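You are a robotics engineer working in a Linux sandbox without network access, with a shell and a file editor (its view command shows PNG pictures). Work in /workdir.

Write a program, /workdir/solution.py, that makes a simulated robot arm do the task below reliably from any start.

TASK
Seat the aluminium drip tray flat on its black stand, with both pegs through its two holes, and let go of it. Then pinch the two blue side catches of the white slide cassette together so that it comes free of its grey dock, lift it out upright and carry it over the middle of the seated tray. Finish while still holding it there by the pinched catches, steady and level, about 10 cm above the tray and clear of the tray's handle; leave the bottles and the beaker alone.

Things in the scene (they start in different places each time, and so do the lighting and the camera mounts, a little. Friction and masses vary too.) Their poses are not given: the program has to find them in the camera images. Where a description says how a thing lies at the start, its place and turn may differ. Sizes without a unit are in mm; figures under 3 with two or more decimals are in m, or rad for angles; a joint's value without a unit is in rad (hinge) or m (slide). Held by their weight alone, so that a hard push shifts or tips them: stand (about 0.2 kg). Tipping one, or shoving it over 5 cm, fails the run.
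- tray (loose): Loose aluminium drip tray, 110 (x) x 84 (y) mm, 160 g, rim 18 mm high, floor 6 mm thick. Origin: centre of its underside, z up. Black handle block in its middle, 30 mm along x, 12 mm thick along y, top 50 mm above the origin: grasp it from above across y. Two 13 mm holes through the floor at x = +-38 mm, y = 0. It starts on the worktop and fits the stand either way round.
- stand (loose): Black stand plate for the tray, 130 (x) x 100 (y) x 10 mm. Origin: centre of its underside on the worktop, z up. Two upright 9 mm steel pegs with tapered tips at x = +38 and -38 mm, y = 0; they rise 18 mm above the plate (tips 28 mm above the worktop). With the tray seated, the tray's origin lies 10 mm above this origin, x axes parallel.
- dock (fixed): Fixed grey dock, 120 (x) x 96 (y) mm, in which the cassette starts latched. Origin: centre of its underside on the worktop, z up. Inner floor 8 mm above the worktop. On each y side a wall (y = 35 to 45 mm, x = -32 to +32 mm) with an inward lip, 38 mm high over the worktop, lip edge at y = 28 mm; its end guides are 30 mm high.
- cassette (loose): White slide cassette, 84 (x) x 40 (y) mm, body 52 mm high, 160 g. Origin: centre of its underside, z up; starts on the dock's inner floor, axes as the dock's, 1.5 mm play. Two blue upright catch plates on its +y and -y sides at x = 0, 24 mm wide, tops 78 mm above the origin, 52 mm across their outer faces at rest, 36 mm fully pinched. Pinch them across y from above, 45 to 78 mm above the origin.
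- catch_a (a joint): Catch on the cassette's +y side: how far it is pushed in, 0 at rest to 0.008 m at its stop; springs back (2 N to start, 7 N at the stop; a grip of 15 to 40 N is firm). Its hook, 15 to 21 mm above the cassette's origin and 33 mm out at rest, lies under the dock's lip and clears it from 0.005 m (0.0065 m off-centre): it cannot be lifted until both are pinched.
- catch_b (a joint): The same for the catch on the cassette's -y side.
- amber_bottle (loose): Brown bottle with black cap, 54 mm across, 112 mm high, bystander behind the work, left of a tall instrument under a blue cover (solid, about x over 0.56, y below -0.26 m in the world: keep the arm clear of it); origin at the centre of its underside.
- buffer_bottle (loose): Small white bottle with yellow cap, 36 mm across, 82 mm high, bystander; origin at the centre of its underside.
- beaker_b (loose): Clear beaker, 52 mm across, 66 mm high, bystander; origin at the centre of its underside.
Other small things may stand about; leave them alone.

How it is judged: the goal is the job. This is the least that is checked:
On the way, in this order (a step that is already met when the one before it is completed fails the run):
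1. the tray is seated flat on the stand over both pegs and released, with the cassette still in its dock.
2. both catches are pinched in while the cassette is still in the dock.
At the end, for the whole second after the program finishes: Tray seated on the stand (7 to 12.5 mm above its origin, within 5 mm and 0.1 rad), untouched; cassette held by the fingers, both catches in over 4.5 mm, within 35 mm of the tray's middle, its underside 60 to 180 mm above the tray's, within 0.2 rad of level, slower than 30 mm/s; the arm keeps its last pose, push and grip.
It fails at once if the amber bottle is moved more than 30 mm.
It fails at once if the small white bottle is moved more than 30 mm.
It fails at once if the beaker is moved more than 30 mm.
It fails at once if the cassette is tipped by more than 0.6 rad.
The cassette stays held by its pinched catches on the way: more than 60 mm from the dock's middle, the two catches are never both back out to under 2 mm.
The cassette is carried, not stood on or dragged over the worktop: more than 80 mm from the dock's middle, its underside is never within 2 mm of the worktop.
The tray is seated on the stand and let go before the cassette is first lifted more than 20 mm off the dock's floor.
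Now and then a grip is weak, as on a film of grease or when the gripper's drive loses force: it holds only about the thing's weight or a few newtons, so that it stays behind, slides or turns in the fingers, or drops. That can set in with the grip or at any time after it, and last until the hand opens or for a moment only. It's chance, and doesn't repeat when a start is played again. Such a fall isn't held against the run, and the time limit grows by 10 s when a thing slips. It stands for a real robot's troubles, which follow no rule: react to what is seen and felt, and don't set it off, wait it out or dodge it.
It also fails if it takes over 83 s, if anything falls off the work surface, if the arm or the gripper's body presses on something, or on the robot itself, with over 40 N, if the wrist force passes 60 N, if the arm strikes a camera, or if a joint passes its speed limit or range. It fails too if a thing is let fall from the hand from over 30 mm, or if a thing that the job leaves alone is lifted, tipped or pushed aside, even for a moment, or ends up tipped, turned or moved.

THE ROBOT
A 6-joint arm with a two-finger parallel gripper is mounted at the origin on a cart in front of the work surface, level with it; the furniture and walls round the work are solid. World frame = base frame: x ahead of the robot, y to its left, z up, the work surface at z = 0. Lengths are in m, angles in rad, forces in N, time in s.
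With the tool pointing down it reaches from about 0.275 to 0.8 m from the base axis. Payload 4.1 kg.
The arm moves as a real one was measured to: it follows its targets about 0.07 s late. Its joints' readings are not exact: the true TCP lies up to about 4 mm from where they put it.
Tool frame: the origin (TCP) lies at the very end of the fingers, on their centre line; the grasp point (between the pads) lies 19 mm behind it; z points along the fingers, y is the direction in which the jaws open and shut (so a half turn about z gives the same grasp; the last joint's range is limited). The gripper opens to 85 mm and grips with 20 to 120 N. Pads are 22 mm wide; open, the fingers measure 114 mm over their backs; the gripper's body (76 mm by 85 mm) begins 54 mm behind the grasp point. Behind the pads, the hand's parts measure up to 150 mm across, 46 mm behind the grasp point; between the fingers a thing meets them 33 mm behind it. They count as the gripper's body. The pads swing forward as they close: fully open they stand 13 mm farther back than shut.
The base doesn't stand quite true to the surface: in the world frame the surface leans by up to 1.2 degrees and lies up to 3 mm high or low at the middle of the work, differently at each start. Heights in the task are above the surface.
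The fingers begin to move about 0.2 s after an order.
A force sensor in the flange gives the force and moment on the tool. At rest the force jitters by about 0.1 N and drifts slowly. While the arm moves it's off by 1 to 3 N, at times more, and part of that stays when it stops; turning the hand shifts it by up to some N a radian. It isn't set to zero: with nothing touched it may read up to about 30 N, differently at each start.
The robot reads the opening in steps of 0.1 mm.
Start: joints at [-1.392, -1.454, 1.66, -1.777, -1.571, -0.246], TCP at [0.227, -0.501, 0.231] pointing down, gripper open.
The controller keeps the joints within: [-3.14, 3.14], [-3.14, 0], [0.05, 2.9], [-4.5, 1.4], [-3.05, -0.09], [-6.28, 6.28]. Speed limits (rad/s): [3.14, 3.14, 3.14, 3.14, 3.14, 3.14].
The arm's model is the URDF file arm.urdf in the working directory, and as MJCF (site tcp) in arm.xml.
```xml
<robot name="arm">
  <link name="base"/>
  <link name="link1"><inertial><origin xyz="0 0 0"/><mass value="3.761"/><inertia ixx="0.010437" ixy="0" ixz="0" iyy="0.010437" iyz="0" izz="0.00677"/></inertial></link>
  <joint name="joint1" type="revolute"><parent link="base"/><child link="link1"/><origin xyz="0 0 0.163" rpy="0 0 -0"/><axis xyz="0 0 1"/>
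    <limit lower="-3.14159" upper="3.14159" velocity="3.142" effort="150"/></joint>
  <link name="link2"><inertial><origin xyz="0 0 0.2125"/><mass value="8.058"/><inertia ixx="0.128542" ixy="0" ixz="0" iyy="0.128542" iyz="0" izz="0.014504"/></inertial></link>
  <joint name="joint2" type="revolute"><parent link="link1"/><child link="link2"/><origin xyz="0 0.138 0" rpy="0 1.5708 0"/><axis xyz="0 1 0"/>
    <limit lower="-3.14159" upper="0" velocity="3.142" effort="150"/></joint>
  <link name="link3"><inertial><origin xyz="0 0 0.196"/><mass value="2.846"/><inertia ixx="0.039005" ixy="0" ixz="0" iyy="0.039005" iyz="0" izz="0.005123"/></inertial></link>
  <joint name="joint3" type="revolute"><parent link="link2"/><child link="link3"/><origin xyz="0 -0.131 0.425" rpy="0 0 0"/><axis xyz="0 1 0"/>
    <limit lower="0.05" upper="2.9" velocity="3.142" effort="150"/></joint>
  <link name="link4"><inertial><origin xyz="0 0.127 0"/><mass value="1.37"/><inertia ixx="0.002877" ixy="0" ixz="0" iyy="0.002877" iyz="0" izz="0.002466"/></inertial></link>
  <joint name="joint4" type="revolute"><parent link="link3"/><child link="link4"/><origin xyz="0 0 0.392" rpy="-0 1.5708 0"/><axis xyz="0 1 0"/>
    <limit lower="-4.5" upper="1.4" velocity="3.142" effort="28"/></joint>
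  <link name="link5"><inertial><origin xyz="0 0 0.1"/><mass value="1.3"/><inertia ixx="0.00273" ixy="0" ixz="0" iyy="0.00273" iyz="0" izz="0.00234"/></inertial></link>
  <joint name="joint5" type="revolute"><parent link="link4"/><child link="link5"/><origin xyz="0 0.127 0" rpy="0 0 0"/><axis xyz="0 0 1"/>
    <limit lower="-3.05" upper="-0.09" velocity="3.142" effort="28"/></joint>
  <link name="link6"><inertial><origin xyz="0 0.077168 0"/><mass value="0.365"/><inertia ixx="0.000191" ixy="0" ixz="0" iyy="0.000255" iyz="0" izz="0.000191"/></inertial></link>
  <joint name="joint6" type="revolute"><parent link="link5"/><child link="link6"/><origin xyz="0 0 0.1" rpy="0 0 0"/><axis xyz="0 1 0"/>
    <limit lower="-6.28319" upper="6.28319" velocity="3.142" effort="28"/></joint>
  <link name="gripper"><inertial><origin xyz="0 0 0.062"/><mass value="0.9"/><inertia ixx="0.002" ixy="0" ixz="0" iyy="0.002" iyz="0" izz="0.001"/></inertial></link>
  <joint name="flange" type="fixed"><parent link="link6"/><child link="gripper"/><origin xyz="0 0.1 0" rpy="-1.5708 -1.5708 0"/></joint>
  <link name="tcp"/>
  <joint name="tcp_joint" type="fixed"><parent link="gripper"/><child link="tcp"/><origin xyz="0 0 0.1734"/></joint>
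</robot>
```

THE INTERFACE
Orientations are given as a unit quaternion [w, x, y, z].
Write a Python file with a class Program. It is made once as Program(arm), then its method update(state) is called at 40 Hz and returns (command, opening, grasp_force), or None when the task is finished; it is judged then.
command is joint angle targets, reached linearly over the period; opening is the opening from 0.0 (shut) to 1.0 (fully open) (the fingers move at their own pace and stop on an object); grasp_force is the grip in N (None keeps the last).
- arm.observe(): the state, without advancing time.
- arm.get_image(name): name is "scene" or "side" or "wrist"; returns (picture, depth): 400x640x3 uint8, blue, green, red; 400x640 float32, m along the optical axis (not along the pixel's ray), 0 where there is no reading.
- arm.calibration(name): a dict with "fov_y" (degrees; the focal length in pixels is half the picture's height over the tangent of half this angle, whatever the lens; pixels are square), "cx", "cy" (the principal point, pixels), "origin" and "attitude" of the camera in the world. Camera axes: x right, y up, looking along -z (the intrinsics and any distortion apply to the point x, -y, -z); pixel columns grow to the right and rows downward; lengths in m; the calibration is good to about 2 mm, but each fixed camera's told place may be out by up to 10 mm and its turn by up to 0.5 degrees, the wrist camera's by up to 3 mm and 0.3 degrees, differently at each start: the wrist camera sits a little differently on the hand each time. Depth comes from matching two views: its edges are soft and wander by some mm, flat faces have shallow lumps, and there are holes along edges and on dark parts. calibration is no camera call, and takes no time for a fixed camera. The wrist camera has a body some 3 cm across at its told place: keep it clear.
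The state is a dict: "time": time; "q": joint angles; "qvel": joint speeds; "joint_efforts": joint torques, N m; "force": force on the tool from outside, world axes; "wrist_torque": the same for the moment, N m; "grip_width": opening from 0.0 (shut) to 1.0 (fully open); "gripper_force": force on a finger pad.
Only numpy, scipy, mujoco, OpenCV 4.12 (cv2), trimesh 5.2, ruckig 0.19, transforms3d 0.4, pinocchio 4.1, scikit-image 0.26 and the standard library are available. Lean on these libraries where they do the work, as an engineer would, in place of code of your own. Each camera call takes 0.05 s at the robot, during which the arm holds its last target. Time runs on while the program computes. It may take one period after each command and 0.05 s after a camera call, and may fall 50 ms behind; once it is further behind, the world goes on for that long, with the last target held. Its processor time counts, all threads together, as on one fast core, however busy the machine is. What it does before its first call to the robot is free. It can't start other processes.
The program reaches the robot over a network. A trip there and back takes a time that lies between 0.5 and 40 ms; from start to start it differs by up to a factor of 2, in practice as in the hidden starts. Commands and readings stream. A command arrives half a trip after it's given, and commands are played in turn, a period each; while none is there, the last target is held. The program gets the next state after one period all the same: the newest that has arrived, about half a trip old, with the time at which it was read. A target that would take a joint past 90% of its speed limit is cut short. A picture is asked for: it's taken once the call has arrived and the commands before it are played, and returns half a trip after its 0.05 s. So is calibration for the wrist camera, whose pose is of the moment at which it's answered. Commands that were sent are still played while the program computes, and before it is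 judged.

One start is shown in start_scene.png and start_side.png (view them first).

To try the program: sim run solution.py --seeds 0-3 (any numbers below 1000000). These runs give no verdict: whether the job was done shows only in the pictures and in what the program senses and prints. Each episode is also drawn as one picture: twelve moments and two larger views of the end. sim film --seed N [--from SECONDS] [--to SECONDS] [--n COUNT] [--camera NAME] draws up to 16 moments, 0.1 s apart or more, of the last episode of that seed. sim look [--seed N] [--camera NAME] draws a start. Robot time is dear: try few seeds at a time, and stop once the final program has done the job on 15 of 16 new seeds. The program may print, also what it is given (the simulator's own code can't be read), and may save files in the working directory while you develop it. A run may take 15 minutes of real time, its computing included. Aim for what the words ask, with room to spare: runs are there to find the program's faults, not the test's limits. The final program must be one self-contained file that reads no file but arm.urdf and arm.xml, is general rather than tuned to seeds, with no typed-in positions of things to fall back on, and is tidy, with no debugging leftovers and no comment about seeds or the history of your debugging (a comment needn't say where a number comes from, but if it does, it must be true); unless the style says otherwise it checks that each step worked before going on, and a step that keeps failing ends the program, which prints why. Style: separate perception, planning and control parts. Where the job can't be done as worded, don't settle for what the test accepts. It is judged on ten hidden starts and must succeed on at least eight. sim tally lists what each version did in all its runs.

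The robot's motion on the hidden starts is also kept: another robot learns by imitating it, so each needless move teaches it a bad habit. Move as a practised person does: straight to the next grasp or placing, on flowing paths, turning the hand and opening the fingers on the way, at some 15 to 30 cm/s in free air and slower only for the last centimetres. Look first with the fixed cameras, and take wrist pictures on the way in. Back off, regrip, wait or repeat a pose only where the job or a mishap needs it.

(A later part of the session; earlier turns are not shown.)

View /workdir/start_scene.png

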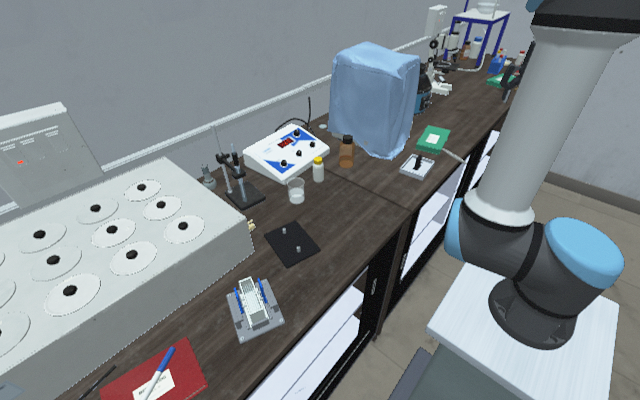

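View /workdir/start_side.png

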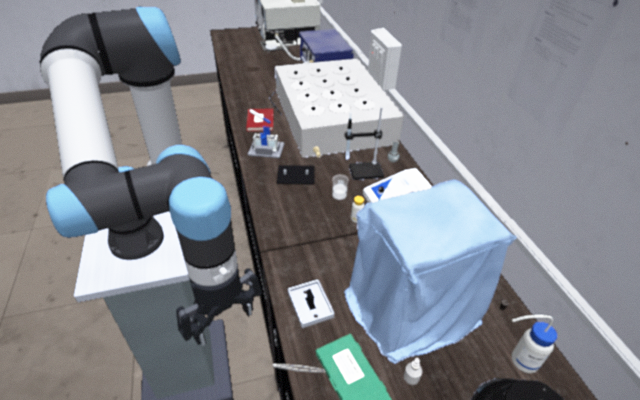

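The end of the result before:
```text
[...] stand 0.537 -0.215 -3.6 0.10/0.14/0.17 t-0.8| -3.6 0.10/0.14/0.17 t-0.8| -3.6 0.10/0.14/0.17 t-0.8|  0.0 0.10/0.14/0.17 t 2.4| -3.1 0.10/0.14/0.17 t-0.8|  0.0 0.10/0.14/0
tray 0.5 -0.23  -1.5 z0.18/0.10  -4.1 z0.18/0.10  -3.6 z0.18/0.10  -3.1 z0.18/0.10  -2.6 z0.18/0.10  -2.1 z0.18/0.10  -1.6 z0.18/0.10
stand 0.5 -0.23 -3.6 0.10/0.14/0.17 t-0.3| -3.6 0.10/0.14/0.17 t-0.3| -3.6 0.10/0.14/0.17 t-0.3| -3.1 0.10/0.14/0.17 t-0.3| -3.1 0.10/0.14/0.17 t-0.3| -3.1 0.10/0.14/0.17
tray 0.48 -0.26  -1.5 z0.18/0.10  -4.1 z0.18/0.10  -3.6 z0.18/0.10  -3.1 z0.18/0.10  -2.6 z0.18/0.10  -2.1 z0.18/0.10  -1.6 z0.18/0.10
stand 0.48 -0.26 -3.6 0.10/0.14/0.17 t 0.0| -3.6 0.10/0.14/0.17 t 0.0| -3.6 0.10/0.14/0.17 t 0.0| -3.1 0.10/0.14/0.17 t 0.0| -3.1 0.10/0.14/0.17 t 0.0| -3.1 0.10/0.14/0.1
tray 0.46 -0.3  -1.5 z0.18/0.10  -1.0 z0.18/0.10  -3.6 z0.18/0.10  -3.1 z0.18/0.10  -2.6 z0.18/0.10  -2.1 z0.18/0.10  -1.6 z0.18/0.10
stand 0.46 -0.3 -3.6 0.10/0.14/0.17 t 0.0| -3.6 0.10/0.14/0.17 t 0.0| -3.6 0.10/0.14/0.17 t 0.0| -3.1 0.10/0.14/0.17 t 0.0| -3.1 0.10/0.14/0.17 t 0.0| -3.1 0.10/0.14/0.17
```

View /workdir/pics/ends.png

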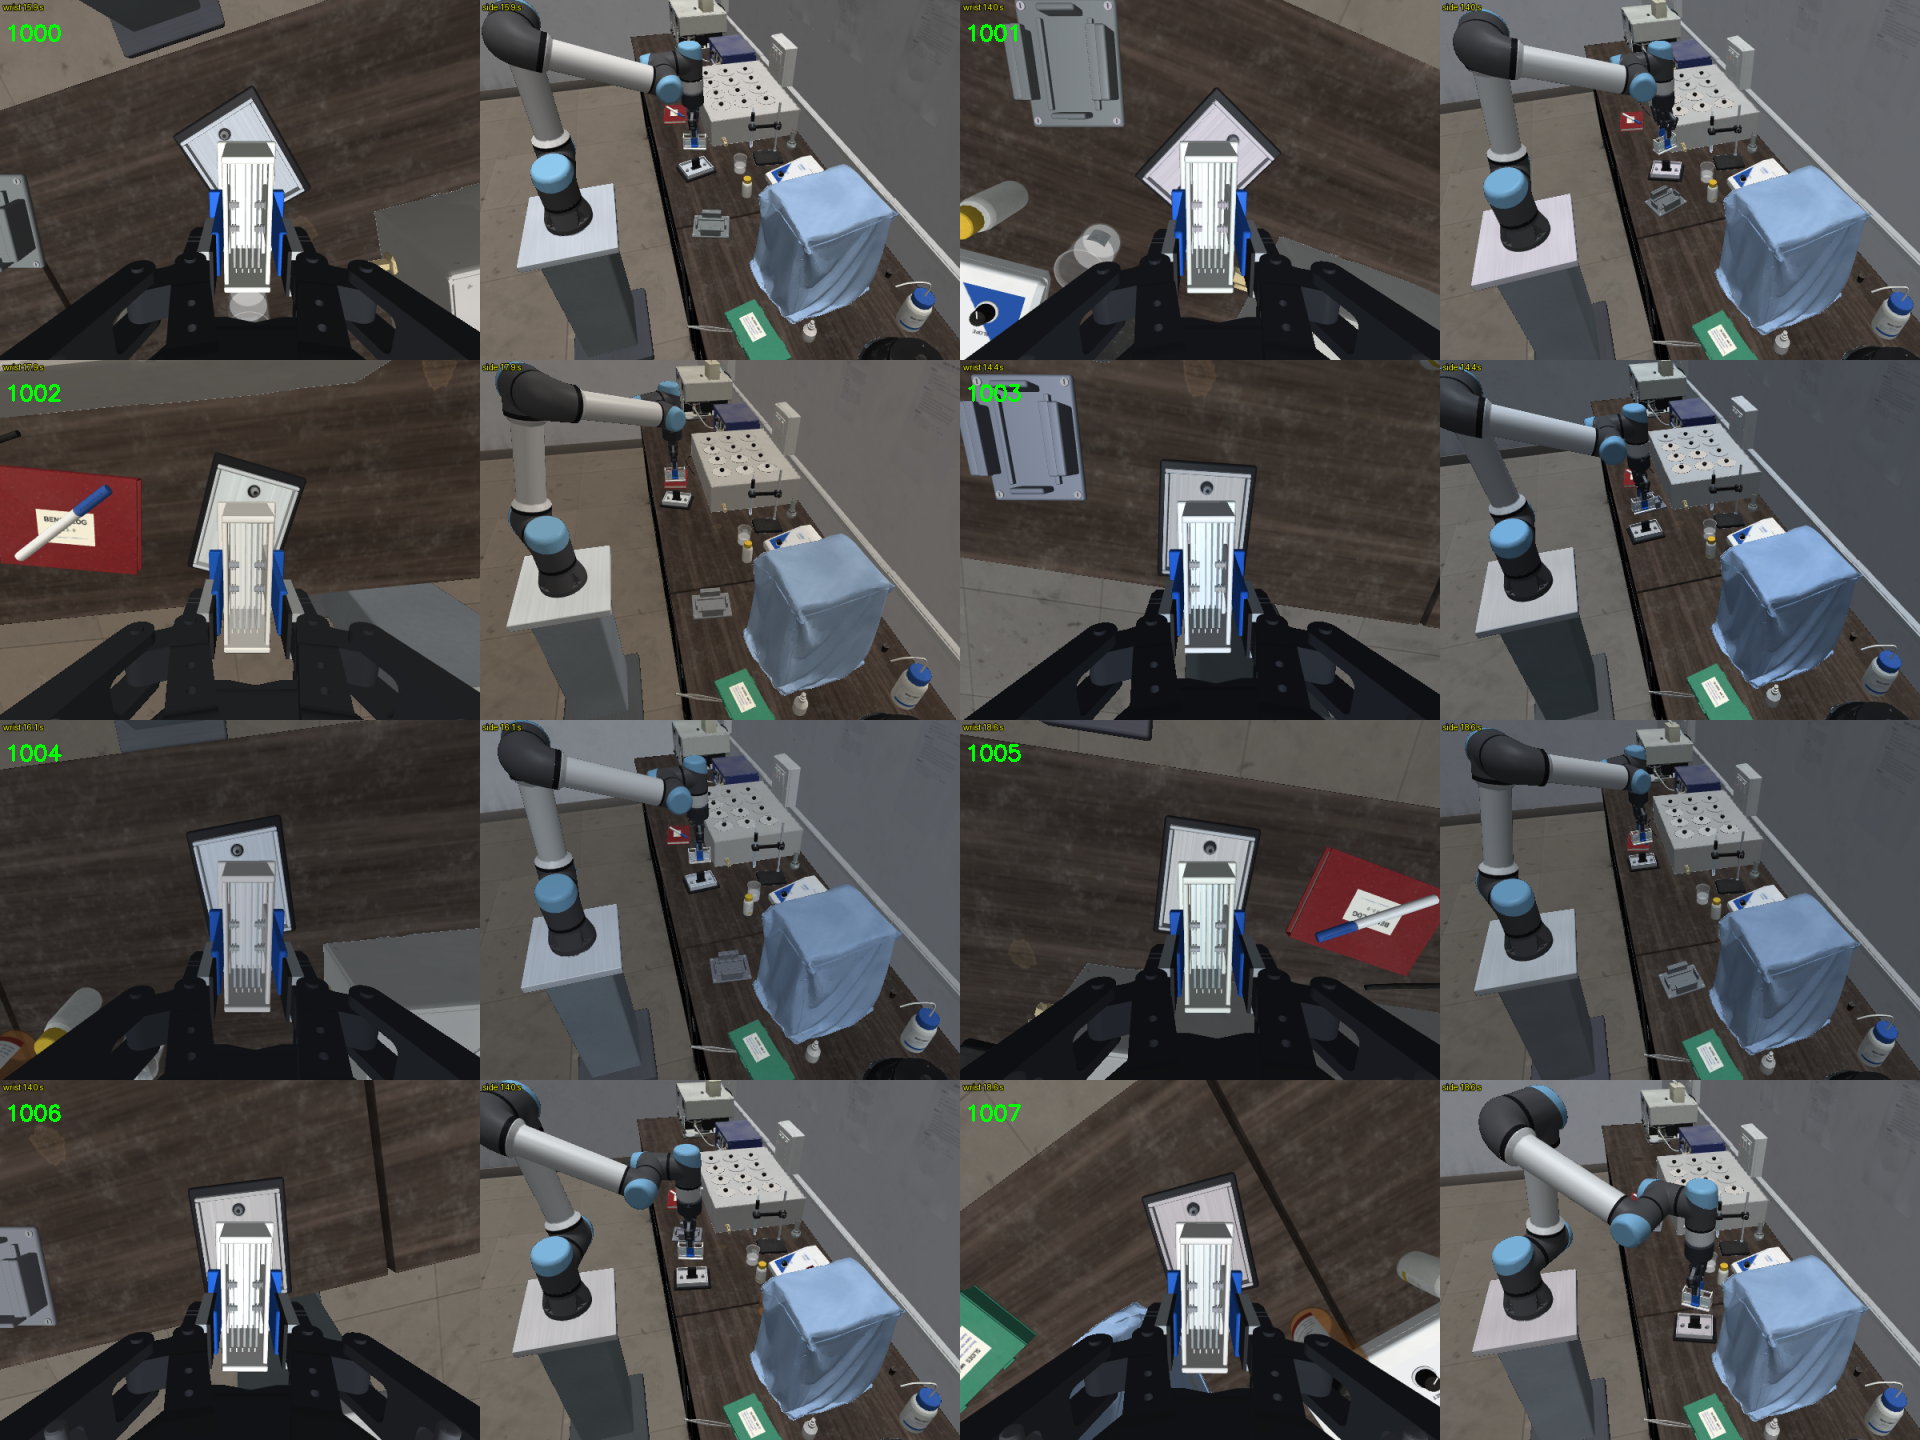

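```bash
cd /workdir; sed -n '1,/^# The job$/p' solution.py | sed -n '1,420p'
```

```bash
cd /workdir; sed -n '1,/^# The job$/p' solution.py | sed -n '421,$p'; grep -n -i -E 'dbg|seed|pickle|open\(' solution.py
```

```text
"""Seat the drip tray on its stand, then unlatch the slide cassette and hold it over the tray.

Perception finds the things with the fixed cameras and measures them with the wrist camera.
Planning chooses the turn of the hand and paths that clear what was seen.
Control follows those paths smoothly, by force where things touch.
The job joins the three, checks each step and recovers from a weak grip.

Poses are 4x4 matrices in the work frame: the base frame tilted so that z is normal to the
worktop. The hand frame lies at the TCP, with z up and x towards the wrist camera.
Units are m, rad, N and s.
"""
from collections import deque
from dataclasses import dataclass
from itertools import product

import cv2
import mujoco
import numpy as np
from scipy import ndimage
from scipy.optimize import least_squares
from scipy.signal import windows
from scipy.spatial import ConvexHull, KDTree
from scipy.spatial.transform import Rotation

cv2.setNumThreads(1)

MM = 1e-3
PERIOD = 1 / 40
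WORK_AREA = np.array([[0.32, -0.50], [0.72, 0.50]])  # the part of the worktop that is searched
WORK_MIDDLE = np.append(WORK_AREA.mean(axis=0), 0.0)


class StepFailed(Exception):
    """A step went wrong in a way that ends the program."""


class Mishap(Exception):
    """A step went wrong in a way that another attempt may put right."""


def pose(x=0.0, y=0.0, z=0.0, yaw=0.0, pitch=0.0, roll=0.0):
    return pose_array([[x, y, z, yaw, pitch, roll]])[0]


def pose_array(vectors):
    vectors = np.asarray(vectors, float)
    poses = np.tile(np.eye(4), (len(vectors), 1, 1))
    poses[:, :3, :3] = Rotation.from_euler("ZYX", vectors[:, 3:]).as_matrix()
    poses[:, :3, 3] = vectors[:, :3]
    return poses


def vector(p, near_yaw=0.0):
    """A pose as x, y, z, yaw, pitch, roll, with the yaw unwrapped to lie near near_yaw."""
    v = np.concatenate([p[:3, 3], Rotation.from_matrix(p[:3, :3]).as_euler("ZYX")])
    v[3] += 2 * np.pi * np.round((near_yaw - v[3]) / (2 * np.pi))
    return v


def transform(p, points):
    """Apply one pose, or a stack of poses, to points."""
    return points @ np.swapaxes(p[..., :3, :3], -1, -2) + p[..., None, :3, 3]


def between(a, b):
    """Pose b as seen from pose a."""
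    return np.linalg.solve(a, b)


def tilt(p):
    return np.arccos(np.clip(p[2, 2], -1, 1))


def grid(*axes):
    """All combinations of the values given for each axis."""
    return np.stack(np.meshgrid(*axes, indexing="ij"), axis=-1).reshape(-1, len(axes)).astype(float)


def steps(reach, step):
    count = int(round(reach / step))
    return step * np.arange(-count, count + 1)


# ----------------------------------------------------------------------------------------------
# Perception
# ----------------------------------------------------------------------------------------------

@dataclass
class Probe:
    """Points of a thing that should, or should not, show a colour."""
    points: np.ndarray
    colour: str
    weight: float
    expected: bool = True


@dataclass
class Outline:
    """A convex part whose silhouette is an edge in a colour channel that is high on the part."""
    corners: np.ndarray
    channel: str
    open_below: bool = False


@dataclass
class Model:
    """What a thing looks like. All three things are the same after a half turn about z."""
    name: str
    half_size: np.ndarray  # half length, half width, full height
    key_colour: str
    key_heights: tuple
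    probes: list
    outlines: list
    flat_face: np.ndarray  # points whose depth can be trusted


def points_mm(xs, ys, zs):
    return grid(xs, ys, zs) * MM


def border_mm(half_x, half_y, z):
    along = np.linspace(-0.8, 0.8, 5)
    return np.vstack([points_mm(along * half_x, [-half_y, half_y], [z]),
                      points_mm([-half_x, half_x], along * half_y, [z])])


def peg_mm(x):
    turn = np.linspace(0, 2 * np.pi, 16, endpoint=False)
    return np.array([[x + r * np.cos(a), r * np.sin(a), z]
                     for r, z in ((4.5, 10), (4.5, 23), (3.0, 26)) for a in turn]) * MM


TRAY = Model(
    "tray", np.array([55, 42, 50]) * MM, "bright", (0.002, 0.025),
    probes=[Probe(border_mm(49, 36, 12), "bright", 0.3),
            Probe(points_mm([-30, 0, 30], [-24, 24], [6]), "bright", 0.1),
            Probe(border_mm(63, 50, 9), "bright", 0.3, expected=False),
            Probe(points_mm([-9, 0, 9], [0], [15, 30, 44]), "black", 0.3)],
    outlines=[Outline(points_mm([-55, 55], [-42, 42], [0.5, 17.5]), "light")],
    flat_face=points_mm([-40, -28, 28, 40], [-26, -17, 17, 26], [6]))

STAND = Model(
    "stand", np.array([65, 50, 28]) * MM, "black", (0.004, 0.020),
    probes=[Probe(border_mm(59, 44, 10), "black", 0.35),
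            Probe(points_mm([-20, 0, 20], [-25, 0, 25], [10]), "black", 0.1),
            Probe(border_mm(73, 58, 5), "black", 0.4, expected=False),
            Probe(points_mm([-38, 38], [0], [16, 21]), "steel", 0.15)],
    outlines=[Outline(points_mm([-64.6, 64.6], [-49.6, 49.6], [1, 9]), "cool"),
              Outline(peg_mm(-38), "grey"), Outline(peg_mm(38), "grey")],
    flat_face=points_mm([-52, -26, 0, 26, 52], [-36, -18, 18, 36], [10]))

CASSETTE = Model(
    "cassette", np.array([42, 33, 78]) * MM, "blue", (0.035, 0.100),
    probes=[Probe(points_mm([-8, 0, 8], [-24, 24], [60, 67, 74]), "blue", 0.5),
            Probe(points_mm([-19, 19], [-24, 24], [66, 76]), "blue", 0.15, expected=False),
            Probe(points_mm([-8, 8], [-24, 24], [87]), "blue", 0.05, expected=False),
            Probe(border_mm(40, 12, 51), "bright", 0.3)],
    outlines=[Outline(points_mm([-12, 12], ys, [54, 78]), "blue", open_below=True)
              for ys in ([-26, -22], [22, 26])],
    flat_face=points_mm([-40, 40], [-8, -4, 0, 4, 8], [52]))

SIZES = {"dock": np.array([60, 48, 38]) * MM, **{m.name: m.half_size for m in (TRAY, STAND, CASSETTE)}}
DOCK_FLOOR = 8 * MM
CASSETTE_BODY_HEIGHT = 52 * MM
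SEAT_HEIGHT = 10 * MM
PEG_HEIGHT = 18 * MM
# The top edges of the covered instrument's zone, which is solid beyond the cloth that can be seen.
KEEP_OUT = np.vstack([grid([0.555], np.arange(-0.56, -0.255, 0.01), [0.34]),
                      grid(np.arange(0.555, 0.8, 0.01), [-0.26], [0.34])])
MIN_SCORE = 0.5  # of the probes, for a thing to count as found
MIN_SHARE = 0.75  # of the outline, for a thing to count as measured


def camera_pose(calibration):
    """The camera's pose in the base frame, with x right, y down and z along the view."""
    p = np.eye(4)
    p[:3, :3] = Rotation.from_quat(calibration["attitude"], scalar_first=True).as_matrix() * [1, -1, -1]
    p[:3, 3] = calibration["origin"]
    return p


def within(points, area):
    return np.all((points[..., :2] > area[0]) & (points[..., :2] < area[1]), axis=-1)


class View:
    """One colour and depth picture, with the worktop's plane and colour classes found in it."""

    def __init__(self, picture, depth, calibration, camera):
        self.depth, self.camera = depth, camera
        self.focal = depth.shape[0] / 2 / np.tan(np.radians(calibration["fov_y"]) / 2)
        self.centre = np.array([calibration["cx"], calibration["cy"]])
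        self.nearest = cv2.erode(np.where(depth > 0, depth, np.float32(9)), np.ones((7, 7), np.uint8))
        self.plane, worktop_pixels = self._find_worktop()

        blue, green, red = cv2.split(cv2.GaussianBlur(picture.astype(np.float32), (0, 0), 0.6))
        grey = (blue + green + red) / 3
        warmth = (red - blue) / (3 * grey + 15)
        worktop_grey = np.median(grey[worktop_pixels])
        cool = warmth < np.median(warmth[worktop_pixels]) - 0.035
        is_blue = (warmth < -0.17) & (blue - red > 30)
        self.channels = {"grey": grey, "light": np.minimum(grey, 2 * worktop_grey),
                         "cool": 3 * (0.8 * blue - red), "blue": blue - red}
        self.colours = {"blue": is_blue,
                        "black": cool & ~is_blue & (grey < 1.2 * worktop_grey),
                        "bright": cool & ~is_blue & (grey > 1.5 * worktop_grey),
                        "steel": cv2.dilate(grey, np.ones((3, 3), np.uint8)) > 1.1 * worktop_grey}

    def cloud(self, mask):
        """The points at the pixels in mask that have a depth, and those pixels."""
        rows, columns = np.nonzero(mask & (self.depth > 0))
        rays = np.column_stack([(columns - self.centre[0]) / self.focal,
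                                (rows - self.centre[1]) / self.focal, np.ones(len(rows))])
        return transform(self.camera, rays * self.depth[rows, columns, None]), (rows, columns)

    def _find_worktop(self):
        sparse = np.zeros(self.depth.shape, bool)
        sparse[::5, ::5] = True
        points, (rows, columns) = self.cloud(sparse)
        low = within(points, WORK_AREA) & (np.abs(points[:, 2]) < 0.035)
        if low.sum() < 200:
            raise StepFailed("the worktop is not in view")
        z = points[low, 2]
        terms = np.column_stack([points[low, :2] - WORK_MIDDLE[:2], np.ones(len(z))])
        plane = np.array([0, 0, np.percentile(z, 30)])
        for tolerance in (0.008, 0.005, 0.004, 0.003, 0.003, 0.002):
            flat = np.abs(terms @ plane - z) < tolerance
            plane = np.linalg.lstsq(terms[flat], z[flat], rcond=None)[0]
        return plane, (rows[low][flat], columns[low][flat])

    def worktop_height(self, xy):
        return (xy - WORK_MIDDLE[:2]) @ self.plane[:2] + self.plane[2]

    def level(self):
        """Shift a fixed camera so that the worktop it sees is the plane z = 0."""
        self.camera = between(pose(z=self.plane[2]) @ leaning(self.plane[:2]), self.camera)
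        self.plane = np.zeros(3)

    def project(self, points):
        """Pixel coordinates and depths of points."""
        local = (points - self.camera[:3, 3]) @ self.camera[:3, :3]
        depth = np.maximum(local[..., 2], 1e-3)
        return self.focal * local[..., :2] / depth[..., None] + self.centre, depth

    def lookup(self, pixels):
        """Row and column indices of pixel coordinates, and whether they are in the picture."""
        index = np.rint(pixels).astype(int)
        clipped = np.clip(index, 0, np.array(self.depth.shape[::-1]) - 1)
        return (clipped[..., 1], clipped[..., 0]), np.all(index == clipped, axis=-1)


def leaning(slope):
    """The turn about the middle of the work that gives the plane z = 0 a slope along x and y."""
    return pose(*WORK_MIDDLE, pitch=-slope[0], roll=slope[1]) @ pose(*-WORK_MIDDLE)


def best_match(view, model, poses):
    """The pose whose probes agree best with the view, and its score from -1 to 1."""
    scores = np.zeros(len(poses))
    for probe in model.probes:
        pixels, depth = view.project(transform(poses, probe.points))
        index, seen = view.lookup(pixels)
        gap = np.where(view.depth[index] > 0, view.depth[index] - depth, 0)
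        slack = 0.012 + 0.04 * depth
        agrees = view.colours[probe.colour][index] == probe.expected
        if probe.expected:
            agrees &= gap < 2 * slack
        scores += probe.weight * np.mean(seen * (gap > -slack) * (2.0 * agrees - 1), axis=1)
    best = np.flatnonzero(scores >= scores.max() - 1e-9)
    offsets = poses[best] - poses[best].mean(axis=0)
    return poses[best[np.argmin(np.linalg.norm(offsets, axis=(1, 2)))]], scores.max()


def shifted(centre, *axes):
    """Poses around centre: all combinations of the given x, y, z, yaw, pitch and roll offsets."""
    return centre @ pose_array(grid(*axes, *[[0]] * (6 - len(axes))))


def match_near(view, model, guess, reach, turn):
    """Search within reach and turn of a guess, first coarsely, then finely."""
    coarse = steps(reach, 0.007)
    guess, _ = best_match(view, model, shifted(guess, coarse, coarse, [0], steps(turn, 0.2)))
    fine = steps(0.005, 0.0025)
    return best_match(view, model, shifted(guess, fine, fine, [0], steps(0.15, 0.05)))


def match_anywhere(view, model, height):
    """Search where the thing's key colour is densest, for a thing that rests at a height."""
    cell = 0.005
    points, _ = view.cloud(view.colours[model.key_colour])
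    above = points[:, 2] - view.worktop_height(points[:, :2])
    points = points[(above > model.key_heights[0]) & (above < model.key_heights[1] + height)]
    area = np.sum((points - view.camera[:3, 3]) ** 2, axis=1)
    edges = [np.arange(low, high, cell) for low, high in WORK_AREA.T]
    density = np.histogram2d(points[:, 0], points[:, 1], edges, weights=area)[0]
    density = ndimage.gaussian_filter(density, 0.7 * model.half_size[1] / cell)
    peaks = np.argwhere((density == ndimage.maximum_filter(density, 9)) & (density > 0.1 * density.max()))
    matches = [(np.eye(4), -1.0)]
    for peak in sorted(peaks, key=lambda p: -density[tuple(p)])[:3]:
        xy = WORK_AREA[0] + cell * (peak + 0.5)
        guess = pose(*xy, view.worktop_height(xy) + height)
        matches.append(match_near(view, model, guess, 0.028, np.pi / 2))
    return max(matches, key=lambda match: match[1])


def silhouette(view, outline, thing):
    """Points along a part's silhouette, in the thing's frame, and their outward image normals."""
    pixels, _ = view.project(transform(thing, outline.corners))
    hull = ConvexHull(pixels).vertices
    points, normals = [np.zeros((0, 3))], [np.zeros((0, 2))]
    for i, j in zip(hull, np.roll(hull, -1)):
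        a, b = outline.corners[[i, j]]
        if outline.open_below and max(a[2], b[2]) == outline.corners[:, 2].min():
            continue
        along = pixels[j] - pixels[i]
        length = np.linalg.norm(along)
        count = int(np.clip(length / 3, 1, 30))
        points.append(a + np.outer(0.04 + 0.92 * (np.arange(count) + 0.5) / count, b - a))
        normals.append(np.tile([along[1] / length, -along[0] / length], (count, 1)))
    return np.vstack(points), np.vstack(normals)


def find_edges(view, outline, thing, reach):
    """Silhouette points, their normals, the picture's edge near each, and how many were in view."""
    points, normals = silhouette(view, outline, thing)
    pixels, depth = view.project(transform(thing, points))
    index, seen = view.lookup(pixels)
    seen &= view.nearest[index] > depth - 0.035
    points, normals, pixels = points[seen], normals[seen], pixels[seen]
    offsets = steps(reach + 1, 0.5)
    lines = pixels[:, None] + offsets[:, None] * normals[:, None]
    profile = ndimage.map_coordinates(view.channels[outline.channel], [lines[..., 1], lines[..., 0]],
                                      order=1, mode="nearest")
    fall = profile[:, :-4] - profile[:, 4:]
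    peak = np.argmax(fall[:, 1:-1] * np.exp(-(offsets[3:-3] / reach) ** 2 / 2), axis=1) + 1
    before, top, after = (fall[np.arange(len(peak)), peak + k] for k in (-1, 0, 1))
    fraction = np.clip(0.5 * (after - before) / np.maximum(2 * top - before - after, 1e-6), -1, 1)
    edges = pixels + (offsets[peak + 2] + 0.5 * fraction)[:, None] * normals
    clear = top > 15
    return points[clear], normals[clear], edges[clear], len(points)


def depth_samples(view, model, thing):
    """The measured points where the thing's flat face should be."""
    pixels, depth = view.project(transform(thing, model.flat_face))
    index, seen = view.lookup(pixels)
    seen &= (np.abs(view.depth[index] - depth) < 0.012) & (view.nearest[index] > view.depth[index] - 0.004)
    mask = np.zeros(view.depth.shape, bool)
    mask[index[0][seen], index[1][seen]] = True
    return view.cloud(mask)[0]


def fit_edges(view, model, guess, height_slack, tilt_slack):
    """Refine a pose on the picture's edges; also return the share of the outline that fits."""
    slack = np.array([0.02, 0.02, height_slack, 0.3, tilt_slack, tilt_slack])
    change = np.zeros(6)
    for reach in (9, 5, 3):
        thing = guess @ pose(*change)
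        points, normals, edges, counts = zip(*(find_edges(view, o, thing, reach) for o in model.outlines))
        points, normals, edges = np.vstack(points), np.vstack(normals), np.vstack(edges)
        face = depth_samples(view, model, thing)
        if len(points) < 20:
            return guess, 0.0

        def residuals(x):
            trial = guess @ pose(*x)
            across = np.sum((view.project(transform(trial, points))[0] - edges) * normals, axis=1)
            off_face = (face - trial[:3, 3]) @ trial[:3, 2] - model.flat_face[0, 2]
            return np.concatenate([across, off_face / 0.001, x / slack])

        def loss(squares):
            """Cauchy loss on the measurements, plain squares on the prior."""
            rho = np.array([np.log1p(squares), 1 / (1 + squares), np.zeros_like(squares)])
            rho[0, -6:], rho[1, -6:] = squares[-6:], 1
            return rho

        result = least_squares(residuals, change, loss=loss, x_scale=[MM] * 3 + [0.02] * 3,
                               ftol=1e-3, max_nfev=8)
        change = result.x
    return guess @ pose(*change), np.sum(np.abs(result.fun[:len(points)]) < 1.5) / sum(counts)


def obstacle_points(view):
    """What stands on the worktop, as the highest point in each square centimetre."""
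    smooth = view.depth - view.nearest < 0.07
    points, _ = view.cloud(smooth & (view.depth < 2))
    points = points[within(points, WORK_AREA + [[0, -0.1], [0.1, 0.1]]) & (points[:, 2] > 0.015)]
    points = points[np.argsort(-points[:, 2])]
    cells = np.floor(points[:, :2] / 0.01) @ [1000, 1]
    _, first, counts = np.unique(cells, return_index=True, return_counts=True)
    return points[first[counts > 1]]


def locate(views, model, heights):
    """The best pose of a thing among several views and resting heights, or None."""
    found = []
    for view, height in product(views, heights):
        guess, score = match_anywhere(view, model, height)
        if score > MIN_SCORE:
            fitted, share = fit_edges(view, model, guess, 0.0005, 0.002)
            found.append((score + 0.3 * share, fitted))
    return max(found, key=lambda item: item[0])[1] if found else None


def resting(view, thing, height=0.0):
    """A thing's pose put level, at a height over the worktop as the view sees it."""
    x, y, _, yaw, _, _ = vector(thing)
    return pose(x, y, view.worktop_height(np.array([x, y])) + height, yaw)


def measure_level(view, model, guess, height):
    """The exact pose of a thing that rests level near a guess in a wrist view, or None."""
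    for reach, turn in ((0.021, 0.2), (0.042, np.pi / 2)):
        matched, _ = match_near(view, model, resting(view, guess, height), reach, turn)
        fitted, share = fit_edges(view, model, matched, 0.002, 0.004)
        if share > MIN_SHARE:
            return fitted
    return None
```

```text
def depth_agreement(view, model, thing):
    """The share of the unhidden flat face that is measured where the pose puts it."""
    pixels, depth = view.project(transform(thing, model.flat_face))
    index, seen = view.lookup(pixels)
    gap = (view.depth[index] - depth)[seen & (view.depth[index] > depth - 0.03)]
    return np.sum(np.abs(gap) < 0.003) / max(len(gap), 1)


def measure_fallen(view, model, guess):
    """The exact pose of a thing that may lie on something, level or else askew, or None."""
    leans = [(0, 0)] + [(0.3 * np.cos(a), 0.3 * np.sin(a)) for a in np.arange(8) * np.pi / 4]
    starts = [(height, (0, 0), 0.004) for height in (0.0, 0.01, 0.024, 0.036)]
    starts += [(height, lean, 0.1) for height in (0.015, 0.035) for lean in leans]
    best, best_quality = None, MIN_SHARE + 0.5
    for height, (pitch, roll), tilt_slack in starts:
        start = resting(view, guess, height) @ pose(pitch=pitch, roll=roll)
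        fitted, _ = match_near(view, model, start, 0.021, 0.4)
        for _ in range(2):
            fitted, share = fit_edges(view, model, fitted, 0.01, tilt_slack)
        quality = share + depth_agreement(view, model, fitted)
        if quality > best_quality:
            best, best_quality = fitted, quality
        if quality > 1.8:
            break
    return best


def tray_in_hand(view, hand, grip):
    """The tray's pose in the hand, allowing for it to have slid or turned, or None."""
    fitted, share = fit_edges(view, TRAY, hand @ grip, 0.01, 0.1)
    if share < 0.9:
        slips = shifted(hand, steps(0.008, 0.004), [0], steps(0.018, 0.006) - 0.006, [0], steps(0.6, 0.1))
        other, _ = best_match(view, TRAY, slips @ grip)
        for _ in range(2):
            other, other_share = fit_edges(view, TRAY, other, 0.01, 0.1)
        if other_share > share:
            fitted, share = other, other_share
    return between(hand, fitted) if share > MIN_SHARE else None


def cassette_in_hand(view, hand):
    """The cassette's pose in the hand, from the tops of its two end walls, or None."""
    points = transform(np.linalg.inv(hand), view.cloud(view.depth < 0.22)[0])
    points = points[(np.abs(points[:, 1]) < 0.008) & (np.abs(points[:, 2] + 0.008) < 0.038)]
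    tops = []
    for side in (1, -1):
        end = points[np.abs(side * points[:, 0] - 0.042) < 0.022]
        if len(end) < 50:
            return None
        tops.append(np.median(end[end[:, 2] > np.percentile(end[:, 2], 99) - 0.0015], axis=0))
    (x, _, z), (length, _, rise) = np.mean(tops, axis=0), tops[0] - tops[1]
    if abs(np.hypot(length, rise) - 0.080) > 0.008:
        return None
    return pose(x, 0, z, pitch=-np.arctan2(rise, length)) @ pose(z=-CASSETTE_BODY_HEIGHT)


def is_seated(tray, stand):
    x, y, z, yaw, pitch, roll = vector(between(stand, tray))
    return (np.hypot(x, y) < 0.008 and abs(z - SEAT_HEIGHT) < 0.003
            and abs(np.sin(yaw)) < 0.12 and np.hypot(pitch, roll) < 0.06)


class Scene:
    """Where the three things and the clutter are."""

    def __init__(self, views):
        for view in views:
            view.level()
        stands = [locate([view], STAND, [0]) for view in views]
        if all(s is not None for s in stands) and np.linalg.norm(stands[0][:2, 3] - stands[1][:2, 3]) < 0.04:
            middle = np.mean([s[:2, 3] for s in stands], axis=0)
            for view, stand in zip(views, stands):
                view.camera[:2, 3] += middle - stand[:2, 3]
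        self.poses = {}
        for model, height in ((TRAY, 0), (STAND, 0), (CASSETTE, DOCK_FLOOR)):
            self.poses[model.name] = locate(views, model, [height])
            if self.poses[model.name] is None:
                raise StepFailed(f"the fixed cameras do not show the {model.name}")
        self.poses["dock"] = self.poses["cassette"] @ pose(z=-DOCK_FLOOR)
        points = np.vstack([obstacle_points(view) for view in views])
        for name, thing in self.poses.items():
            local = transform(np.linalg.inv(thing), points)
            points = points[np.any(np.abs(local) > SIZES[name] + 0.018, axis=1)]
        neighbours = KDTree(points[:, :2]).query_ball_point(points[:, :2], 0.02, return_length=True)
        self.clutter = points[neighbours > 4]  # lone points are smeared depth edges

    def shift(self, offset):
        """Move everything by the fixed cameras' error."""
        self.clutter = self.clutter + offset
        self.poses = {name: pose(*offset) @ thing for name, thing in self.poses.items()}

    def obstacles(self, *ignored):
        """The clutter, the keep-out zone and the tops of the things, as points."""
        span = np.linspace(-1, 1, 7)
        tops = [transform(thing, grid(span, span, [1]) * SIZES[name])
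                for name, thing in self.poses.items() if name not in ignored]
        return np.vstack([self.clutter, KEEP_OUT] + tops)


# ----------------------------------------------------------------------------------------------
# Planning
# ----------------------------------------------------------------------------------------------

# Upright prisms round the hand: centre x, half length, half width, corner radius, underside.
HAND = np.array([[0, 14, 48, 0, 0],  # fingers
                 [0, 20, 75, 0, 45],  # finger links
                 [0, 10, 10, 33, 70],  # gripper body and wrist
                 [72, 0, 0, 20, 125]]) * MM  # wrist camera
SIDE_ROOM = 0.03
HEAD_ROOM = 0.025
FRONT_LIMIT = WORK_AREA[0, 0] + 0.08  # a detour stays this far in, well over the worktop
NEAR_LIMIT = 0.33  # and this far from the base axis


@dataclass
class Grasp:
    """How a thing is taken."""
    model: Model
    height: float  # of the TCP above the thing's origin
    opening: float  # on the way in
    widths: tuple  # the least and greatest finger reading of a good hold
    force: float
    pad_swing: float  # how far the pads move forward while they press on the thing

    @property
    def grip(self):
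        """The thing's pose in the hand if nothing slips."""
        return pose(z=-self.height - self.pad_swing)

    @property
    def load(self):
        """The hand's prisms with the thing held."""
        return np.vstack([HAND, [0, *self.model.half_size[:2], 0, self.grip[2, 3]]])


TRAY_GRASP = Grasp(TRAY, 22 * MM, 42 * MM, (7 * MM, 16 * MM), 28.0, 0.0)
CASSETTE_GRASP = Grasp(CASSETTE, 49 * MM, 72 * MM, (24 * MM, 40 * MM), 28.0, 3 * MM)

SHOW_HEIGHT = 0.105  # of the cassette's underside over the tray's


def prism_gaps(hands, prisms, points):
    """Sideways distances [hand, prism, point], and the TCP heights [prism, point] that pass over."""
    offset = points[None, :, :2] - hands[:, None, :2]
    cos, sin = np.cos(hands[:, 3:4]), np.sin(hands[:, 3:4])
    x = (offset[..., 0] * cos + offset[..., 1] * sin)[:, None]
    y = (offset[..., 1] * cos - offset[..., 0] * sin)[:, None]
    centre, length, width, radius, underside = prisms.T[..., None]
    gaps = np.hypot(np.maximum(np.abs(x - centre) - length, 0), np.maximum(np.abs(y) - width, 0)) - radius
    return gaps, points[:, 2] - underside


def side_room(hand, prisms, points):
    """The sideways distance from each prism to whatever it is not well above."""
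    gaps, over = prism_gaps(hand[None], prisms, points)
    return np.min(gaps[0], axis=1, where=over + 0.01 > hand[2], initial=1.0)


def crowding(hand, prisms, points):
    """The cost of too little room beside the hand, as the turn of the hand that is worth it."""
    return np.sum((np.maximum(0.025 - side_room(hand, prisms, points), 0) / 0.006) ** 2)


def choose_turns(start_yaw, stops, points):
    """Give each thing's pose a half turn or none, for the least turning that leaves the hand room.

    A stop is a thing's pose and the TCP's height over it.
    """
    options = []
    for thing, height in stops:
        turned = (thing, thing @ pose(yaw=np.pi))
        hands = [vector(t @ pose(z=height)) for t in turned]
        options.append([(t, hand[3], crowding(hand, HAND, points)) for t, hand in zip(turned, hands)])

    def cost(choice):
        yaws = np.unwrap([start_yaw] + [yaw for _, yaw, _ in choice])
        return np.abs(np.diff(yaws)).sum() + sum(penalty for _, _, penalty in choice)

    return [thing for thing, _, _ in min(product(*options), key=cost)]


def choose_heading(position, yaw, prisms, points):
    """The hand pose at a position whose yaw is nearest the given one and leaves the hand room."""
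    hands = [np.array([*position, yaw + turn, 0, 0]) for turn in steps(np.pi, np.pi / 12)]
    return min(hands, key=lambda h: abs(h[3] - yaw) + crowding(h, prisms, points))


def stand_viewpoint(stand, points):
    """The hand pose that holds the tray short of the stand, so that the camera sees past its end."""
    height = SEAT_HEIGHT + PEG_HEIGHT + 0.024 + TRAY_GRASP.height
    for setback in (0.030, 0.022, 0.015, 0.008):
        hand = stand @ pose(x=-setback, z=height)
        if side_room(vector(hand), TRAY_GRASP.load, points).min() > 0.02:
            break
    return hand


def route(start, goal, prisms, points):
    """Waypoints of a short path that is drawn taut over the obstacles.

    If the straight line is not free, paths that bow towards the robot or turn the hand early
    are tried as well.
    """
    low, high = np.minimum(start, goal) - 0.15, np.maximum(start, goal) + 0.15
    points = points[within(points, (low[:2], high[:2]))]
    share = np.linspace(0, 1, 21)
    length = np.linalg.norm(goal[:2] - start[:2])
    room = np.minimum.reduce([np.full(len(share), SIDE_ROOM),
                              side_room(start, prisms, points).min() - 0.003 + 0.15 * length * share,
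                              side_room(goal, prisms, points).min() - 0.003 + 0.15 * length * (1 - share)])
    sideways = np.array([start[1] - goal[1], goal[0] - start[0]]) / max(length, 1e-6)
    inwards = sideways if sideways[0] < 0 else -sideways
    paths = []
    for bow, turned_by in product((0, 0.03, 0.06, 0.1), (1, 0.65)):
        path = start + np.outer(share, goal - start)
        path[:, :2] += np.outer(bow * 4 * share * (1 - share), inwards)
        path[:, 3] = np.interp(share, [0, turned_by], [start[3], goal[3]])
        if bow and (path[:, 0].min() < min(start[0], goal[0], FRONT_LIMIT) - 1e-6
                    or np.hypot(path[:, 0], path[:, 1]).min() < NEAR_LIMIT):
            break
        gaps, over = prism_gaps(path[1:-1], prisms, points)
        floor = np.max(np.where(gaps < room[1:-1, None, None], over, 0), axis=(1, 2), initial=0) + HEAD_ROOM
        if not bow and np.all(floor <= path[1:-1, 2]):
            return path[1:]
        path[1:-1, 2] = np.maximum(path[1:-1, 2], floor)
        profile = np.vstack([np.column_stack([share, path[:, 2]]), [[0, -1], [1, -1]]])
        corners = np.sort(ConvexHull(profile).vertices)[:-2]
        path[:, 2] = np.interp(share, share[corners], path[corners, 2])
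        paths.append(path)
    return min(paths, key=lambda p: np.linalg.norm(np.diff(p[:, :3], axis=0), axis=1).sum())[1:]


# ----------------------------------------------------------------------------------------------
# Control
# ----------------------------------------------------------------------------------------------

FULL_OPENING = 85 * MM
TURN_SPEED = 1.4
EXPOSURE = 0.05
FORCE_LIMIT = 30.0
HAND_TO_TOOL = pose(roll=np.pi)


class Kinematics:
    """Joint angles to hand poses and back."""

    def __init__(self):
        self.model = mujoco.MjModel.from_xml_path("arm.xml")
        self.data = mujoco.MjData(self.model)
        self.site = self.model.site("tcp").id
        self.work = np.eye(4)  # the work frame in the base frame

    def _tool(self, q):
        self.data.qpos[:] = q
        mujoco.mj_kinematics(self.model, self.data)
        tool = np.eye(4)
        tool[:3, :3] = self.data.site_xmat[self.site].reshape(3, 3)
        tool[:3, 3] = self.data.site_xpos[self.site]
        return tool

    def hand(self, q):
        return between(self.work, self._tool(q)) @ HAND_TO_TOOL

    def joints(self, hand, q):
        """The joint angles near q that give a hand pose."""
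        goal = self.work @ hand @ HAND_TO_TOOL
        jacobian = np.zeros((6, 6))
        for _ in range(10):
            tool = self._tool(q)
            error = np.concatenate([goal[:3, 3] - tool[:3, 3],
                                    Rotation.from_matrix(goal[:3, :3] @ tool[:3, :3].T).as_rotvec()])
            if np.abs(error).max() < 1e-6:
                if np.all((q > self.model.jnt_range[:, 0]) & (q < self.model.jnt_range[:, 1])):
                    return q
                break
            mujoco.mj_comPos(self.model, self.data)
            mujoco.mj_jacSite(self.model, self.data, jacobian[:3], jacobian[3:], self.site)
            q = q + np.linalg.solve(jacobian, error)
        raise StepFailed("the path leaves the arm's reach")


class Robot:
    """Streams a smoothed path to the arm and reads its sensors.

    Waypoints are joined by straight lines and queued as one setpoint per period. A moving
    average over the setpoints rounds the corners, the starts and the stops. The methods that
    take time are generators that yield one command per period.
    """

    def __init__(self, arm, kinematics):
        self.arm, self.kinematics = arm, kinematics
        self.state = arm.observe()
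        self.q = np.array(self.state["q"])
        self.wrist_calibration = arm.calibration("wrist")
        self.camera_in_hand = between(kinematics.hand(self.q), camera_pose(self.wrist_calibration))
        self.weights = windows.hann(17)[1:-1] / windows.hann(17).sum()
        self.queue, self.recent = deque(), deque(maxlen=len(self.weights))
        self.forces = deque([self.state["force"]], maxlen=6)
        self.force_zero = np.array(self.state["force"])
        self.opening, self.grip_force = FULL_OPENING, None
        self.watch = None  # called every period; may raise

    def set_work_frame(self, work):
        self.kinematics.work = work
        self.recent.extend([vector(self.hand)] * self.recent.maxlen)

    def sense(self, state):
        self.state = state
        self.forces.append(state["force"])

    @property
    def hand(self):
        return self.kinematics.hand(self.state["q"])

    @property
    def width(self):
        return self.state["grip_width"] * FULL_OPENING

    @property
    def loaded(self):
        """Whether the fingers are shut on something."""
        return self.opening == 0 and self.width > 4 * MM

    @property
    def force(self):
        """The force on the hand since it was last zeroed, in the work frame."""
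        return (np.mean(list(self.forces)[-2:], axis=0) - self.force_zero) @ self.kinematics.work[:3, :3]

    @property
    def path_end(self):
        return np.array(self.queue[-1] if self.queue else self.recent[-1])

    def zero_force(self):
        self.force_zero = np.mean(self.forces, axis=0)

    def fixed_view(self, name):
        calibration = self.arm.calibration(name)
        camera = between(self.kinematics.work, camera_pose(calibration))
        return View(*self.arm.get_image(name), calibration, camera)

    def wrist_view(self):
        """A wrist picture, and the hand's pose when it was taken."""
        before = self.arm.observe()
        picture, depth = self.arm.get_image("wrist")
        after = self.arm.observe()
        share = np.clip(1 - EXPOSURE / max(after["time"] - before["time"], EXPOSURE), 0, 1)
        hand = self.kinematics.hand(before["q"] + share * (after["q"] - before["q"]))
        return View(picture, depth, self.wrist_calibration, hand @ self.camera_in_hand), hand

    def add(self, waypoints, speed):
        """Queue straight moves through waypoints (x, y, z, yaw, pitch, roll)."""
        path = np.vstack([self.path_end, waypoints])
        legs = np.diff(path, axis=0)
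        durations = np.maximum(np.linalg.norm(legs[:, :3], axis=1) / speed,
                               np.linalg.norm(legs[:, 3:], axis=1) / TURN_SPEED)
        times = np.concatenate([[0], np.cumsum(durations + 1e-6)])
        ticks = np.linspace(0, times[-1], max(round(times[-1] / PERIOD), 1) + 1)[1:]
        self.queue.extend(np.column_stack([np.interp(ticks, times, axis) for axis in path.T]))

    def add_pose(self, hand, speed):
        self.add(vector(hand, self.path_end[3]), speed)

    def add_rise(self, height, speed):
        self.add(self.path_end + [0, 0, height, 0, 0, 0], speed)

    def halt(self):
        """Drop the path and stay where the hand is."""
        self.queue.clear()
        self.recent.extend([vector(self.hand, self.recent[-1][3])] * self.recent.maxlen)

    def brake(self):
        """Drop the path, go no lower, and come to a smooth stop."""
        self.queue.clear()
        height = max(self.hand[2, 3], self.kinematics.hand(self.q)[2, 3])
        for setpoint in self.recent:
            setpoint[2] = height

    def tick(self):
        advance = (self.queue[0] if self.queue else self.recent[-1]) - self.recent[0]
        if np.linalg.norm(self.force) > FORCE_LIMIT and advance[:3] @ self.force < 0:
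            self.halt()
            raise Mishap("the hand ran into something")
        if self.watch:
            self.watch()
        self.recent.append(self.queue.popleft() if self.queue else self.recent[-1])
        self.q = self.kinematics.joints(pose(*self.weights @ np.array(self.recent)), self.q)
        yield self.q, self.opening / FULL_OPENING, self.grip_force

    def wait(self, seconds, until=lambda: False):
        """Go on for some time or until a condition holds; return whether it did."""
        for _ in range(round(seconds / PERIOD)):
            if until():
                return True
            yield from self.tick()
        return False

    def follow(self, until=lambda: False):
        """Use up the queue; the hand is then still moving, so that the next path flows on."""
        return (yield from self.wait(len(self.queue) * PERIOD, until))

    def finish(self, until=lambda: False):
        """Use up the queue and come to rest."""
        return (yield from self.wait((len(self.queue) + self.recent.maxlen + 2) * PERIOD, until))

    def close(self, force, rise):
        """Shut the fingers until they stop, rising a little as the pads swing forward."""
        self.opening, self.grip_force = 0.0, force
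        start, widths = self.width, deque(maxlen=3)
        yield from self.wait(0.125)
        self.add_rise(rise, 0.05)

        def stopped():
            widths.append(self.width)
            return self.width < start - 2 * MM and np.ptp(widths) < 0.25 * MM

        yield from self.wait(1.5, stopped)

    def release(self, opening):
        """Open the fingers until they are off the thing."""
        self.watch, self.opening = None, opening
        start = self.width
        if not (yield from self.wait(1.5, lambda: self.width > min(start + 0.012, opening - 2 * MM))):
            raise StepFailed("the fingers do not open")

    def relax(self, direction, threshold):
        """Give way along a direction until the force along it is small."""
        for _ in range(40):
            push = self.force @ direction
            if abs(push) < threshold:
                return
            self.queue.append(self.path_end + np.append(np.sign(push) * 0.1 * MM * direction, [0, 0, 0]))
            yield from self.tick()


# ----------------------------------------------------------------------------------------------
# The job
```

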